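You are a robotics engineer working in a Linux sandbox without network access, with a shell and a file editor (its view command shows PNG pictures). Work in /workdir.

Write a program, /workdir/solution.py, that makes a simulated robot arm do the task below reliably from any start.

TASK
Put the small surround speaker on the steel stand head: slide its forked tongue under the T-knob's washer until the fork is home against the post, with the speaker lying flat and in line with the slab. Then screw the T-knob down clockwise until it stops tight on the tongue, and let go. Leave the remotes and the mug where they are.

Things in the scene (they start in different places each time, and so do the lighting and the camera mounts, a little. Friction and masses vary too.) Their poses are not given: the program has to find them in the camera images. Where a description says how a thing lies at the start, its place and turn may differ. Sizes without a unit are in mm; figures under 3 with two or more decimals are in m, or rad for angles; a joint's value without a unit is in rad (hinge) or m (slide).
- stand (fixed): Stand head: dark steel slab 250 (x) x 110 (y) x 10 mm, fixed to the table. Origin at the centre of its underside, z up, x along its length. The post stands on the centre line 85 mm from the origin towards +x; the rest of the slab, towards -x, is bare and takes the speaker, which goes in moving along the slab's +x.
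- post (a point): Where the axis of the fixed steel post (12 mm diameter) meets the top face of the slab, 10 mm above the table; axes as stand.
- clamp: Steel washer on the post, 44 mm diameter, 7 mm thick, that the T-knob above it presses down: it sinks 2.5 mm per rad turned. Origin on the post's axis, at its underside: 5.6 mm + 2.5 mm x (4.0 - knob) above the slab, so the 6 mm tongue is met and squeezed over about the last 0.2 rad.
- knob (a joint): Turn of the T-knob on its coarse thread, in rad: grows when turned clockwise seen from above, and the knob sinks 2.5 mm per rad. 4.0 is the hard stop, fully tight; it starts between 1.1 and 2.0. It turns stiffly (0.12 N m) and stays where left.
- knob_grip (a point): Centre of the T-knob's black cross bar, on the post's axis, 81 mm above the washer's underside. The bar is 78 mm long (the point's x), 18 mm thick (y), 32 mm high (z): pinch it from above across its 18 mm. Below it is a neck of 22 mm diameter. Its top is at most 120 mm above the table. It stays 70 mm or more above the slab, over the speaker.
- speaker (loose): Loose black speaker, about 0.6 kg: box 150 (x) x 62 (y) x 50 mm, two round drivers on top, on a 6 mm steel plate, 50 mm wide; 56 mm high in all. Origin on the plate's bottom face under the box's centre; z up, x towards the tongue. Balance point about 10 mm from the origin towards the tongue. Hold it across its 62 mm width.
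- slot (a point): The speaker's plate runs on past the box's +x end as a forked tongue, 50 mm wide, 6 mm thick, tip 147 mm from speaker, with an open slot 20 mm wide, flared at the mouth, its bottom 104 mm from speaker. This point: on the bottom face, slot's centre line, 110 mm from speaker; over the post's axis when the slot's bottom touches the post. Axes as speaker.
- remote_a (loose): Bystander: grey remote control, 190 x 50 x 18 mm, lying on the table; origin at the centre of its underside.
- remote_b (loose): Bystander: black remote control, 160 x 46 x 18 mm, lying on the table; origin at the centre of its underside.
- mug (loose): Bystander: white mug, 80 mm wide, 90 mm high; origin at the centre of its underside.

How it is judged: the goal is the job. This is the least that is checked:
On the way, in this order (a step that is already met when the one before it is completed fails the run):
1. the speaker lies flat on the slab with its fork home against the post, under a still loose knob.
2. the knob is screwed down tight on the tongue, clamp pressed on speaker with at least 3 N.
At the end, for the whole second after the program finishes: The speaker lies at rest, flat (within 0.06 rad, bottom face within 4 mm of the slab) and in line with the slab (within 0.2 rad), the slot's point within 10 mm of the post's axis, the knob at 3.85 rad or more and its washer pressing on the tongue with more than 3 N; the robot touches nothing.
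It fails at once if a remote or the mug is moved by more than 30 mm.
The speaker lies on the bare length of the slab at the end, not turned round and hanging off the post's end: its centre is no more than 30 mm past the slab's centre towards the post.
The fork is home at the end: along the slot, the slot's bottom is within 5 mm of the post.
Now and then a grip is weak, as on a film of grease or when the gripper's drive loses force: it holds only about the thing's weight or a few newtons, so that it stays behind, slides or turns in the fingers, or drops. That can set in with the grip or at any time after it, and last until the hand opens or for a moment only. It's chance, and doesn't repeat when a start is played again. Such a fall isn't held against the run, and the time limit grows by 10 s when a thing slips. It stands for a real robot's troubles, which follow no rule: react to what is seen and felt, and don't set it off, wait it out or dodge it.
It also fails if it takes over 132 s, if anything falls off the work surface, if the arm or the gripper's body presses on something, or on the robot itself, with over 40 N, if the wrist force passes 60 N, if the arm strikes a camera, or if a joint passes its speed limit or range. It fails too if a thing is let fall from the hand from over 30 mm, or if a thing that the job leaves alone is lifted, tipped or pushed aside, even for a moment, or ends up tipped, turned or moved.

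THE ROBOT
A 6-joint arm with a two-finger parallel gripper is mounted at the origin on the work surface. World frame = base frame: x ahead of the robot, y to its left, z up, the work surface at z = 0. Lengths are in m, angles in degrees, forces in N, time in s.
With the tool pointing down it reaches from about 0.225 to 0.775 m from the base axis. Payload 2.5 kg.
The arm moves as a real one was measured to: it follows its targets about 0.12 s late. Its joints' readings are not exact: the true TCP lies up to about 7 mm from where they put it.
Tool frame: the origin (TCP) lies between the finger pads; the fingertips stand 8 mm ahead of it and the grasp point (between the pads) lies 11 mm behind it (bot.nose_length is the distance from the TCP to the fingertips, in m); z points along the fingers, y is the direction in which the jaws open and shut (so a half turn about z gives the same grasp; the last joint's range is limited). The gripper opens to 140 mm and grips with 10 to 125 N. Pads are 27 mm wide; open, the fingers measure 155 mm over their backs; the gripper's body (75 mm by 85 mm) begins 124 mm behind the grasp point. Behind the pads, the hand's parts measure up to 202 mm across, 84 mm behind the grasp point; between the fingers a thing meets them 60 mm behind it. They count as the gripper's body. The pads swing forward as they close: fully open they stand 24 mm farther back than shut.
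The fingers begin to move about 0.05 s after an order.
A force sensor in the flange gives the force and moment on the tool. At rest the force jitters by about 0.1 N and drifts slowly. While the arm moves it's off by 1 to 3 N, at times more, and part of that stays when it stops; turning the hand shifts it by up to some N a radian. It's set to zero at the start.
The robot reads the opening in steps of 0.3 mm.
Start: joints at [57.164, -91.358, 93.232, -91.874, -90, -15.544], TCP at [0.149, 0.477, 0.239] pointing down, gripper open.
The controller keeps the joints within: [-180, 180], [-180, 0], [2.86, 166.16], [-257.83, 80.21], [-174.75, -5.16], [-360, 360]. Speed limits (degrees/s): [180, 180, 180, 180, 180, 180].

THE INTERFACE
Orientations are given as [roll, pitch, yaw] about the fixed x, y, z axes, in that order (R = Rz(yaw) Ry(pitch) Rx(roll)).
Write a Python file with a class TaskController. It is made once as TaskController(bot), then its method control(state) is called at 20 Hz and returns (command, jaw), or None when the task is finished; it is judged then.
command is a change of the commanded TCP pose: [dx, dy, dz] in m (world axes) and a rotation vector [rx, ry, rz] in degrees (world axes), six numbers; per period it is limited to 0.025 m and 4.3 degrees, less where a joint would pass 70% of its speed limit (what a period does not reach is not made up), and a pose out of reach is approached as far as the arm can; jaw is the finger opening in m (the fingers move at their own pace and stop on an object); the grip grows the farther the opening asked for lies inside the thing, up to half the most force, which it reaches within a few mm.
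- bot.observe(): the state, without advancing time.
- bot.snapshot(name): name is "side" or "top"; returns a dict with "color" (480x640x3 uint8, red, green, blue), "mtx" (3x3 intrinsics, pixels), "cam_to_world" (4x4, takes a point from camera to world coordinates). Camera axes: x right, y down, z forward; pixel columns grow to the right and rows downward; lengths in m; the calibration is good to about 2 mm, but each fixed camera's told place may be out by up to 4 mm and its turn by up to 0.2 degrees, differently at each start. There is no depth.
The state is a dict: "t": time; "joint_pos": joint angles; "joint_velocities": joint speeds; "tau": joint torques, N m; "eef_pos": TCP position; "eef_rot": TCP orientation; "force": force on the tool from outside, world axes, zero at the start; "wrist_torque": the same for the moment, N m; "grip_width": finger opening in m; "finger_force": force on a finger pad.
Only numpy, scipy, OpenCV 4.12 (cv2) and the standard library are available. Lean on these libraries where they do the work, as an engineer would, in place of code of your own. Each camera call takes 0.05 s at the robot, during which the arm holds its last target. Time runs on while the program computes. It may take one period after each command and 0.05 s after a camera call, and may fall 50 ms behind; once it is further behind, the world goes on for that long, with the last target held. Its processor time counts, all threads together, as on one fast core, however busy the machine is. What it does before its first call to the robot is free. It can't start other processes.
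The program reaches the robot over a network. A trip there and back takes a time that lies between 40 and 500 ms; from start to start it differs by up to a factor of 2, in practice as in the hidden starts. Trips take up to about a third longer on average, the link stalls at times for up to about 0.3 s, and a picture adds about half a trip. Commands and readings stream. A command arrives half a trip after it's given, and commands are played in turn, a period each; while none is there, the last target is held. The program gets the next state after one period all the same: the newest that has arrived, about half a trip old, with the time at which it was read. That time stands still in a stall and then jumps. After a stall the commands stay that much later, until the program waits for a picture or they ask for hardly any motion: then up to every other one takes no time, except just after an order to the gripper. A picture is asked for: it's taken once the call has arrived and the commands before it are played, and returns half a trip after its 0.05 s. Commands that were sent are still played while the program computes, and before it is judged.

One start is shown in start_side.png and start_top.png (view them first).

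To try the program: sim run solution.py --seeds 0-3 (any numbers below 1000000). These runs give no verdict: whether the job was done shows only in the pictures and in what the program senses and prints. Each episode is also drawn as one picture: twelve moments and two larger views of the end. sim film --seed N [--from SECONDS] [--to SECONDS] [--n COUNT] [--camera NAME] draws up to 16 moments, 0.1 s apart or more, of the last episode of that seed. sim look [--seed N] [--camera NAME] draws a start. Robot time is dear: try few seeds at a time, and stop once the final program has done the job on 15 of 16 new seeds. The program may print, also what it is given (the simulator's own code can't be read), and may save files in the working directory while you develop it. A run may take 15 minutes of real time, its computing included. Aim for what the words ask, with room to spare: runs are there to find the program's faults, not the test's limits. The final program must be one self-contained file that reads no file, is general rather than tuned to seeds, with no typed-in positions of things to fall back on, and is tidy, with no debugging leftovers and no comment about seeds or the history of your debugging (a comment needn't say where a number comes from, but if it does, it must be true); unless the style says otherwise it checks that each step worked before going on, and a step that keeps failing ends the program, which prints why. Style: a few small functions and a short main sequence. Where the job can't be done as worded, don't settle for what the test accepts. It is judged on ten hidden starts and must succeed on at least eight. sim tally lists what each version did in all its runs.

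View /workdir/start_side.png

View /workdir/start_top.png

```bash
cd /workdir; ls -la; sim --help; sim run --help; sim look --help; sim film --help; nproc; python3 -c "import cv2,scipy,numpy;print(cv2.__version__,scipy.__version__,numpy.__version__)"
```

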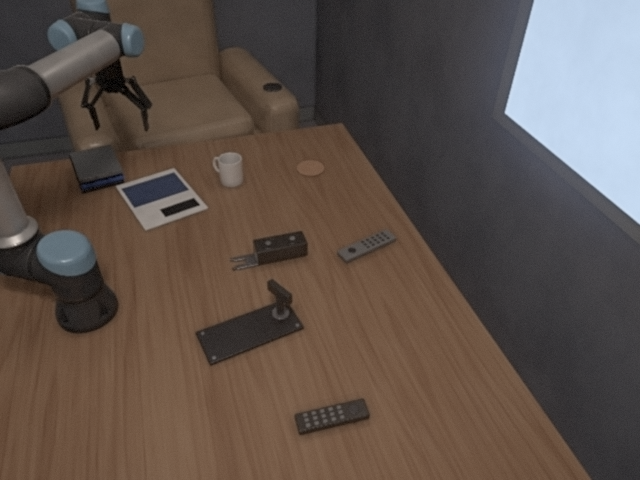

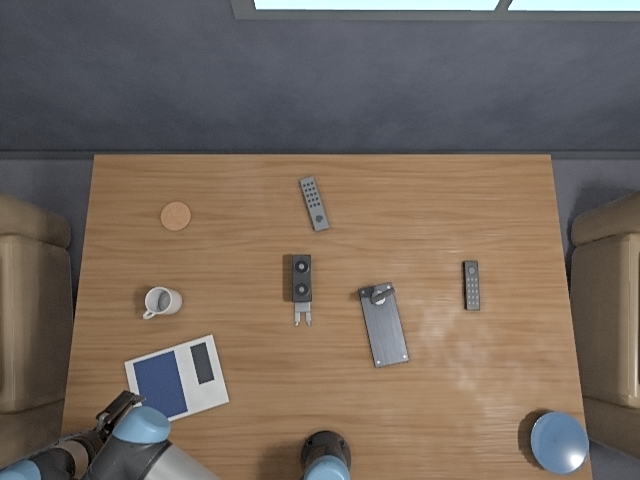

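```text
total 744
drwxr-xr-x  3 agent agent   4096 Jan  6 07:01 .
drwxr-xr-x 23 root  root    4096 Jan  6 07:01 ..
drwxr-xr-x  2 agent agent   4096 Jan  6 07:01 pics
-rw-r--r--  1 agent agent 377199 Jan  1  1970 start_side.png
-rw-r--r--  1 agent agent 365939 Jan  1  1970 start_top.png
usage: sim [-h] {run,look,film,tally} ...

positional arguments:
  {run,look,film,tally}

options:
  -h, --help            show this help message and exit
usage: sim run [-h] [--seeds SEEDS] [--film] program

positional arguments:
  program

options:
  -h, --help     show this help message and exit
  --seeds SEEDS
  --film
usage: sim look [-h] [--seed SEED] [--camera CAMERA]

options:
  -h, --help       show this help message and exit
  --seed SEED
  --camera CAMERA
usage: sim film [-h] [--seed SEED] [--from START] [--to STOP] [--n N]
                [--camera CAMERA]

options:
  -h, --help       show this help message and exit
  --seed SEED
  --from START
  --to STOP
  --n N
  --camera CAMERA
4
4.12.0 1.16.1 2.3.5
```

```bash
cd /workdir; for s in 0 1 2 3 4 5; do sim look --seed $s; done; ls pics; sim tally
```

```text
picture: /workdir/pics/look_1.png
picture: /workdir/pics/look_2.png
picture: /workdir/pics/look_3.png
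picture: /workdir/pics/look_4.png
picture: /workdir/pics/look_5.png
picture: /workdir/pics/look_6.png
look_1.png
look_2.png
look_3.png
look_4.png
look_5.png
look_6.png
no runs yet
```

View /workdir/pics/look_1.png

```bash
cd /workdir; python3 -c "
import cv2
for i in range(1,7): print(cv2.imread(f'pics/look_{i}.png').shape)"
```

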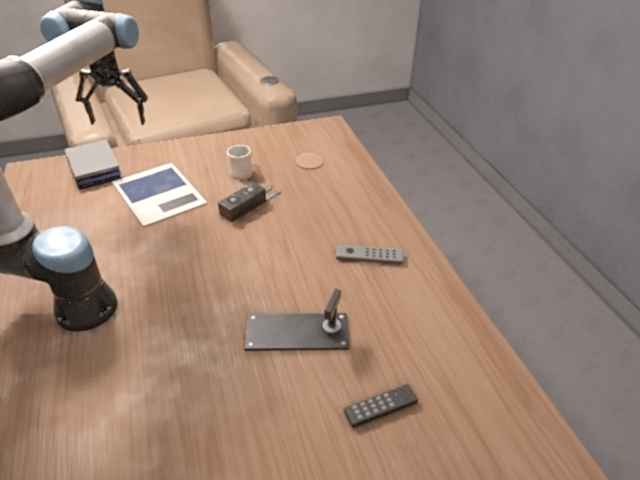

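```text
(480, 640, 3)
(480, 640, 3)
(480, 640, 3)
(480, 640, 3)
(480, 640, 3)
(480, 640, 3)
```

```bash
cd /workdir; mkdir -p data; cat > capture.py <<'E'
import numpy as np, pickle, os, time
class TaskController:
    def __init__(s, bot):
        s.bot=bot
        print([a for a in dir(bot) if not a.startswith('_')], bot.nose_length)
    def control(s, st):
        d={n:[s.bot.snapshot(n) for _ in range(2)] for n in ('top','side')}
        d['st']=st
        print(st, s.bot.observe()['t'])
        k=int(d['top'][0]['color'][::7,::7].sum())
        pickle.dump(d,open(f'/workdir/data/cap_{time.time():.3f}.pkl','wb'))
        for n in ('top','side'): print(n,d[n][0]['mtx'].round(1).tolist(),np.round(d[n][0]['cam_to_world'],3).tolist())
        return None
E
time sim run capture.py --seeds 0-11; ls data pics
```

```text
seed 0: ran (3.35 s)
  peaks (forces smoothed over 0.04 s; joint_speed as a share of its limit): {'wrist_N': 0.03, 'joint_speed': 0.0}
  printed:
    ['Unreachable', 'nose_length', 'observe', 'snapshot'] 0.008
    {'t': 0.0, 'joint_pos': array([ 57.1628533 , -91.35880798,  93.23444262, -91.8730949 ,
           -90.00021046, -15.54755355]), 'joint_velocities': array([ 0.03741674, -0.01872699, -0.07966967, -0.01544236, -0.06885151,
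           -0.00248055]), 'tau': array([ 2.19431352e-02, -2.22858801e+01, -2.37218817e+01, -2.67812215e+00,
           -6.35842239e-03,  1.06430240e-02]), 'eef_pos': array([0.1486138 , 0.47739028, 0.23917984]), 'eef_rot': array([-1.79999522e+02,  2.50321605e-03,  7.27104069e+01]), 'force': array([0., 0., 0.]), 'wrist_torque': array([-2.84338169e-05, -4.00072888e-04,  2.42008251e-04]), 'finger_force': 0.0, 'grip_width': 0.139995} 1.9083
    top [[384.3, 0.0, 324.6], [0.0, 384.3, 245.0], [0.0, 0.0, 1.0]] [[-0.024, -0.978, 0.206, 0.386], [-1.0, 0.024, -0.003, 0.002], [-0.002, -0.206, -0.979, 1.226], [0.0, 0.0, 0.0, 1.0]]
    side [[538.4, 0.0, 320.6], [0.0, 538.4, 234.6], [0.0, 0.0, 1.0]] [[0.951, -0.193, 0.241, 0.273], [-0.308, -0.614, 0.726, -1.07], [0.008, -0.765, -0.644, 1.038], [0.0, 0.0, 0.0, 1.0]]
seed 1: ran (3.88 s)
  peaks (forces smoothed over 0.04 s; joint_speed as a share of its limit): {'wrist_N': 0.03, 'joint_speed': 0.0}
  printed:
    ['Unreachable', 'nose_length', 'observe', 'snapshot'] 0.008
    {'t': 0.0, 'joint_pos': array([ 57.1642284 , -91.35743288,  93.23169242, -91.87515755,
           -89.99952291, -15.54342825]), 'joint_velocities': array([-0.00484094,  0.01106173, -0.07065684,  0.00744701,  0.04873842,
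            0.05083893]), 'tau': array([ 2.77301568e-02, -2.23208742e+01, -2.37086737e+01, -2.67415902e+00,
            2.31309516e-02,  2.48196441e-02]), 'eef_pos': array([0.14861558, 0.4774218 , 0.23919548]), 'eef_rot': array([-1.79999781e+02, -9.93011436e-04,  7.27076567e+01]), 'force': array([0., 0., 0.]), 'wrist_torque': array([0.00463707, 0.0030912 , 0.0017473 ]), 'finger_force': 0.0, 'grip_width': 0.139995} 2.35
    top [[384.3, 0.0, 324.6], [0.0, 384.3, 245.0], [0.0, 0.0, 1.0]] [[-0.04, -0.976, 0.214, 0.371], [-0.999, 0.041, -0.0, 0.012], [-0.008, -0.214, -0.977, 1.248], [0.0, 0.0, 0.0, 1.0]]
    side [[538.4, 0.0, 320.6], [0.0, 538.4, 234.6], [0.0, 0.0, 1.0]] [[0.944, -0.23, 0.238, 0.273], [-0.33, -0.609, 0.721, -1.056], [-0.021, -0.759, -0.651, 1.052], [0.0, 0.0, 0.0, 1.0]]
seed 2: ran (2.93 s)
  peaks (forces smoothed over 0.04 s; joint_speed as a share of its limit): {'wrist_N': 0.03, 'joint_speed': 0.0}
  printed:
    ['Unreachable', 'nose_length', 'observe', 'snapshot'] 0.008
    {'t': 0.0, 'joint_pos': array([ 57.16629105, -91.35743288,  93.23306752, -91.87378245,
           -90.00158556, -15.54205315]), 'joint_velocities': array([-0.01246133, -0.02709108,  0.02038512,  0.03203821,  0.01912875,
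           -0.04741364]), 'tau': array([ 2.20390032e-02, -2.23443976e+01, -2.37229246e+01, -2.67865414e+00,
           -3.93694918e-03, -1.92545663e-02]), 'eef_pos': array([0.14859964, 0.47740678, 0.23918128]), 'eef_rot': array([1.79998969e+02, 2.20930508e-03, 7.27083442e+01]), 'force': array([0., 0., 0.]), 'wrist_torque': array([-7.11843203e-05,  6.73665291e-04,  5.08006585e-04]), 'finger_force': 0.0, 'grip_width': 0.139995} 1.5167
    top [[384.3, 0.0, 324.6], [0.0, 384.3, 245.0], [0.0, 0.0, 1.0]] [[-0.104, -0.972, 0.209, 0.38], [-0.995, 0.101, -0.025, 0.03], [0.003, -0.21, -0.978, 1.251], [0.0, 0.0, 0.0, 1.0]]
    side [[538.4, 0.0, 320.6], [0.0, 538.4, 234.6], [0.0, 0.0, 1.0]] [[0.946, -0.208, 0.249, 0.268], [-0.324, -0.63, 0.706, -1.053], [0.01, -0.748, -0.663, 1.073], [0.0, 0.0, 0.0, 1.0]]
seed 3: ran (2.92 s)
  peaks (forces smoothed over 0.04 s; joint_speed as a share of its limit): {'wrist_N': 0.03, 'joint_speed': 0.0}
  printed:
    ['Unreachable', 'nose_length', 'observe', 'snapshot'] 0.008
    {'t': 0.0, 'joint_pos': array([ 57.16491595, -91.35743288,  93.23169242, -91.87378245,
           -89.99746026, -15.5441158 ]), 'joint_velocities': array([-0.02252491,  0.03082168, -0.01178695,  0.0442024 , -0.02997041,
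           -0.03306331]), 'tau': array([-2.96545107e-04, -2.23839193e+01, -2.37289366e+01, -2.64871474e+00,
            8.65603176e-03, -3.85848587e-03]), 'eef_pos': array([0.14859532, 0.47742336, 0.23919308]), 'eef_rot': array([-1.79997425e+02, -2.20959374e-04,  7.27090317e+01]), 'force': array([0., 0., 0.]), 'wrist_torque': array([-0.00365051,  0.00057177,  0.00278288]), 'finger_force': 0.0, 'grip_width': 0.139995} 1.5
    top [[384.3, 0.0, 324.6], [0.0, 384.3, 245.0], [0.0, 0.0, 1.0]] [[0.023, -0.983, 0.18, 0.393], [-1.0, -0.021, 0.011, 0.013], [-0.007, -0.18, -0.984, 1.253], [0.0, 0.0, 0.0, 1.0]]
    side [[538.4, 0.0, 320.6], [0.0, 538.4, 234.6], [0.0, 0.0, 1.0]] [[0.947, -0.201, 0.249, 0.253], [-0.32, -0.616, 0.72, -1.048], [0.009, -0.762, -0.648, 1.038], [0.0, 0.0, 0.0, 1.0]]
seed 4: ran (3.56 s)
  peaks (forces smoothed over 0.04 s; joint_speed as a share of its limit): {'wrist_N': 0.03, 'joint_speed': 0.0}
  printed:
    ['Unreachable', 'nose_length', 'observe', 'snapshot'] 0.008
    {'t': 0.0, 'joint_pos': array([ 57.16491595, -91.35743288,  93.23237997, -91.87240735,
           -89.99952291, -15.54480335]), 'joint_velocities': array([ 0.00018045,  0.01475995, -0.03585582, -0.01728643, -0.0461029 ,
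            0.01205538]), 'tau': array([ 1.73850090e-02, -2.23651033e+01, -2.37290562e+01, -2.66807137e+00,
           -2.78028460e-02, -1.46348624e-02]), 'eef_pos': array([0.14859884, 0.47740652, 0.23918478]), 'eef_rot': array([-1.79998860e+02,  2.31898138e-03,  7.27097193e+01]), 'force': array([0., 0., 0.]), 'wrist_torque': array([ 0.00064757, -0.00121117,  0.00566771]), 'finger_force': 0.0, 'grip_width': 0.139995} 2.0917
    top [[384.3, 0.0, 324.6], [0.0, 384.3, 245.0], [0.0, 0.0, 1.0]] [[0.088, -0.973, 0.215, 0.371], [-0.996, -0.087, 0.015, -0.001], [0.004, -0.215, -0.977, 1.253], [0.0, 0.0, 0.0, 1.0]]
    side [[538.4, 0.0, 320.6], [0.0, 538.4, 234.6], [0.0, 0.0, 1.0]] [[0.961, -0.18, 0.21, 0.288], [-0.277, -0.628, 0.727, -1.082], [0.001, -0.757, -0.653, 1.067], [0.0, 0.0, 0.0, 1.0]]
seed 5: ran (3.01 s)
  peaks (forces smoothed over 0.04 s; joint_speed as a share of its limit): {'wrist_N': 0.03, 'joint_speed': 0.0}
  printed:
    ['Unreachable', 'nose_length', 'observe', 'snapshot'] 0.008
    {'t': 0.0, 'joint_pos': array([ 57.16491595, -91.35880798,  93.23237997, -91.8758451 ,
           -89.99883536, -15.54617845]), 'joint_velocities': array([ 0.02346399,  0.06478168, -0.0482663 , -0.0445508 ,  0.00093504,
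           -0.00344135]), 'tau': array([ 2.00246690e-02, -2.24140137e+01, -2.37557856e+01, -2.65577142e+00,
           -3.49653131e-02,  1.23926217e-02]), 'eef_pos': array([0.14860539, 0.4774241 , 0.23920234]), 'eef_rot': array([-1.79999487e+02, -2.50208583e-03,  7.27110944e+01]), 'force': array([0., 0., 0.]), 'wrist_torque': array([-0.00545455, -0.00191842, -0.00046535]), 'finger_force': 0.0, 'grip_width': 0.139995} 1.5833
    top [[384.3, 0.0, 324.6], [0.0, 384.3, 245.0], [0.0, 0.0, 1.0]] [[-0.106, -0.974, 0.202, 0.379], [-0.994, 0.104, -0.019, 0.025], [-0.003, -0.203, -0.979, 1.24], [0.0, 0.0, 0.0, 1.0]]
    side [[538.4, 0.0, 320.6], [0.0, 538.4, 234.6], [0.0, 0.0, 1.0]] [[0.941, -0.231, 0.246, 0.257], [-0.337, -0.6, 0.726, -1.059], [-0.02, -0.766, -0.643, 1.056], [0.0, 0.0, 0.0, 1.0]]
seed 6: ran (3.62 s)
  peaks (forces smoothed over 0.04 s; joint_speed as a share of its limit): {'wrist_N': 0.03, 'joint_speed': 0.0}
  printed:
    ['Unreachable', 'nose_length', 'observe', 'snapshot'] 0.008
    {'t': 0.0, 'joint_pos': array([ 57.1628533 , -91.35949553,  93.23237997, -91.87447   ,
           -90.00227311, -15.5427407 ]), 'joint_velocities': array([-0.02617568,  0.05297515, -0.0139726 , -0.0221114 , -0.03747551,
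            0.01661429]), 'tau': array([ 9.08672888e-03, -2.23679199e+01, -2.37246902e+01, -2.64306294e+00,
            2.16028283e-02,  1.19015318e-02]), 'eef_pos': array([0.14863464, 0.47740028, 0.23920572]), 'eef_rot': array([ 1.79997385e+02, -9.18480029e-04,  7.27055940e+01]), 'force': array([0., 0., 0.]), 'wrist_torque': array([ 0.00067465, -0.00365027,  0.002517  ]), 'finger_force': 0.0, 'grip_width': 0.139995} 2.1167
    top [[384.3, 0.0, 324.6], [0.0, 384.3, 245.0], [0.0, 0.0, 1.0]] [[0.012, -0.982, 0.19, 0.407], [-1.0, -0.012, -0.0, -0.002], [0.003, -0.19, -0.982, 1.241], [0.0, 0.0, 0.0, 1.0]]
    side [[538.4, 0.0, 320.6], [0.0, 538.4, 234.6], [0.0, 0.0, 1.0]] [[0.959, -0.165, 0.232, 0.274], [-0.284, -0.621, 0.731, -1.071], [0.024, -0.766, -0.642, 1.05], [0.0, 0.0, 0.0, 1.0]]
seed 7: ran (3.54 s)
  peaks (forces smoothed over 0.04 s; joint_speed as a share of its limit): {'wrist_N': 0.03, 'joint_speed': 0.0}
  printed:
    ['Unreachable', 'nose_length', 'observe', 'snapshot'] 0.008
    {'t': 0.0, 'joint_pos': array([ 57.1628533 , -91.35743288,  93.23169242, -91.87653265,
           -89.99952291, -15.54617845]), 'joint_velocities': array([-0.01750867,  0.00259793, -0.01524569,  0.01549356,  0.03277173,
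           -0.03780339]), 'tau': array([ 1.66920698e-02, -2.23378322e+01, -2.37463203e+01, -2.61761286e+00,
           -2.43850588e-02, -3.71438585e-02]), 'eef_pos': array([0.14863141, 0.477425  , 0.23919788]), 'eef_rot': array([ 1.79999850e+02, -2.31781233e-03,  7.27090318e+01]), 'force': array([0., 0., 0.]), 'wrist_torque': array([ 0.00430157, -0.00149934, -0.00397165]), 'finger_force': 0.0, 'grip_width': 0.139995} 2.025
    top [[384.3, 0.0, 324.6], [0.0, 384.3, 245.0], [0.0, 0.0, 1.0]] [[0.107, -0.97, 0.217, 0.368], [-0.994, -0.106, 0.017, 0.004], [0.007, -0.217, -0.976, 1.232], [0.0, 0.0, 0.0, 1.0]]
    side [[538.4, 0.0, 320.6], [0.0, 538.4, 234.6], [0.0, 0.0, 1.0]] [[0.946, -0.226, 0.232, 0.255], [-0.324, -0.61, 0.724, -1.076], [-0.022, -0.76, -0.65, 1.057], [0.0, 0.0, 0.0, 1.0]]
seed 8: ran (4.08 s)
  peaks (forces smoothed over 0.04 s; joint_speed as a share of its limit): {'wrist_N': 0.03, 'joint_speed': 0.0}
  printed:
    ['Unreachable', 'nose_length', 'observe', 'snapshot'] 0.008
    {'t': 0.0, 'joint_pos': array([ 57.1642284 , -91.35812043,  93.22962978, -91.87240735,
           -89.99814781, -15.54205315]), 'joint_velocities': array([-0.01426185,  0.02008712, -0.01557456,  0.01082139, -0.01667054,
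            0.01242729]), 'tau': array([ 1.26810086e-02, -2.23893809e+01, -2.37685293e+01, -2.61842345e+00,
           -3.11080536e-02, -9.41150601e-03]), 'eef_pos': array([0.14860638, 0.4774224 , 0.23921417]), 'eef_rot': array([-1.79998456e+02, -1.36145779e-03,  7.27062816e+01]), 'force': array([0., 0., 0.]), 'wrist_torque': array([-0.00408917,  0.00143212,  0.00086836]), 'finger_force': 0.0, 'grip_width': 0.139995} 2.6167
    top [[384.3, 0.0, 324.6], [0.0, 384.3, 245.0], [0.0, 0.0, 1.0]] [[0.023, -0.982, 0.19, 0.401], [-0.999, -0.028, -0.024, 0.022], [0.029, -0.189, -0.981, 1.243], [0.0, 0.0, 0.0, 1.0]]
    side [[538.4, 0.0, 320.6], [0.0, 538.4, 234.6], [0.0, 0.0, 1.0]] [[0.954, -0.197, 0.227, 0.288], [-0.301, -0.622, 0.723, -1.067], [-0.001, -0.758, -0.653, 1.075], [0.0, 0.0, 0.0, 1.0]]
seed 9: ran (3.37 s)
  peaks (forces smoothed over 0.04 s; joint_speed as a share of its limit): {'wrist_N': 0.03, 'joint_speed': 0.0}
  printed:
    ['Unreachable', 'nose_length', 'observe', 'snapshot'] 0.008
    {'t': 0.0, 'joint_pos': array([ 57.16629105, -91.35949553,  93.23444262, -91.87103225,
           -90.00158556, -15.54342825]), 'joint_velocities': array([-0.03679069, -0.01904957, -0.03647365,  0.00614982, -0.00745194,
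           -0.0316929 ]), 'tau': array([-2.00653869e-04, -2.23505271e+01, -2.37219310e+01, -2.69203217e+00,
           -3.01582801e-02,  3.49572071e-02]), 'eef_pos': array([0.14858488, 0.4773839 , 0.23918202]), 'eef_rot': array([1.79999521e+02, 4.19654194e-03, 7.27097193e+01]), 'force': array([0., 0., 0.]), 'wrist_torque': array([ 0.00088434, -0.00219142, -0.00207353]), 'finger_force': 0.0, 'grip_width': 0.139995} 1.9167
    top [[384.3, 0.0, 324.6], [0.0, 384.3, 245.0], [0.0, 0.0, 1.0]] [[-0.045, -0.976, 0.214, 0.379], [-0.999, 0.045, -0.005, 0.011], [-0.005, -0.214, -0.977, 1.252], [0.0, 0.0, 0.0, 1.0]]
    side [[538.4, 0.0, 320.6], [0.0, 538.4, 234.6], [0.0, 0.0, 1.0]] [[0.956, -0.18, 0.233, 0.287], [-0.294, -0.628, 0.721, -1.054], [0.017, -0.757, -0.653, 1.061], [0.0, 0.0, 0.0, 1.0]]
seed 10: ran (2.92 s)
  peaks (forces smoothed over 0.04 s; joint_speed as a share of its limit): {'wrist_N': 0.03, 'joint_speed': 0.0}
  printed:
    ['Unreachable', 'nose_length', 'observe', 'snapshot'] 0.008
    {'t': 0.0, 'joint_pos': array([ 57.1642284 , -91.35605779,  93.23237997, -91.87240735,
           -89.99883536, -15.5454909 ]), 'joint_velocities': array([ 0.02668607,  0.01838116,  0.01945285, -0.01060163, -0.00263607,
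            0.00045912]), 'tau': array([ 5.85335941e-04, -2.23760784e+01, -2.37489469e+01, -2.64416616e+00,
            3.03592859e-02,  1.04552098e-03]), 'eef_pos': array([0.14860217, 0.47740846, 0.23917322]), 'eef_rot': array([-1.79997829e+02,  3.45949696e-03,  7.27097193e+01]), 'force': array([0., 0., 0.]), 'wrist_torque': array([-0.00383996,  0.00247235,  0.0021094 ]), 'finger_force': 0.0, 'grip_width': 0.139995} 1.5167
    top [[384.3, 0.0, 324.6], [0.0, 384.3, 245.0], [0.0, 0.0, 1.0]] [[0.025, -0.986, 0.168, 0.406], [-1.0, -0.026, -0.008, 0.004], [0.012, -0.167, -0.986, 1.258], [0.0, 0.0, 0.0, 1.0]]
    side [[538.4, 0.0, 320.6], [0.0, 538.4, 234.6], [0.0, 0.0, 1.0]] [[0.957, -0.176, 0.23, 0.29], [-0.289, -0.634, 0.717, -1.053], [0.02, -0.753, -0.658, 1.076], [0.0, 0.0, 0.0, 1.0]]
seed 11: ran (3.08 s)
  peaks (forces smoothed over 0.04 s; joint_speed as a share of its limit): {'wrist_N': 0.03, 'joint_speed': 0.0}
  printed:
    ['Unreachable', 'nose_length', 'observe', 'snapshot'] 0.008
    {'t': 0.0, 'joint_pos': array([ 57.16629105, -91.35812043,  93.22962978, -91.8772202 ,
           -89.99883536, -15.54205315]), 'joint_velocities': array([ 0.03206223, -0.01592883, -0.0730341 , -0.04158109, -0.02697704,
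           -0.01633113]), 'tau': array([-1.94345732e-03, -2.23774738e+01, -2.37651418e+01, -2.62115849e+00,
            6.70116695e-03, -5.64559827e-02]), 'eef_pos': array([0.14860787, 0.47744927, 0.23922257]), 'eef_rot': array([ 1.79999592e+02, -5.81409120e-03,  7.27083443e+01]), 'force': array([0., 0., 0.]), 'wrist_torque': array([ 0.00251269, -0.00464405, -0.00414757]), 'finger_force': 0.0, 'grip_width': 0.139995} 1.6667
    top [[384.3, 0.0, 324.6], [0.0, 384.3, 245.0], [0.0, 0.0, 1.0]] [[0.06, -0.977, 0.205, 0.378], [-0.998, -0.059, 0.013, 0.005], [-0.001, -0.206, -0.979, 1.258], [0.0, 0.0, 0.0, 1.0]]
    side [[538.4, 0.0, 320.6], [0.0, 538.4, 234.6], [0.0, 0.0, 1.0]] [[0.959, -0.188, 0.213, 0.279], [-0.284, -0.626, 0.726, -1.072], [-0.003, -0.756, -0.654, 1.078], [0.0, 0.0, 0.0, 1.0]]
12 run
data:
cap_1799218916.397.pkl
cap_1799218916.447.pkl
cap_1799218916.703.pkl
cap_1799218916.801.pkl
cap_1799218919.670.pkl
cap_1799218920.043.pkl
cap_1799218920.921.pkl
cap_1799218921.026.pkl
cap_1799218923.473.pkl
cap_1799218923.679.pkl
cap_1799218924.288.pkl
cap_1799218924.507.pkl

pics:
look_1.png
look_2.png
look_3.png
look_4.png
look_5.png
look_6.png

real	0m11.316s
user	0m0.019s
sys	0m0.008s
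```

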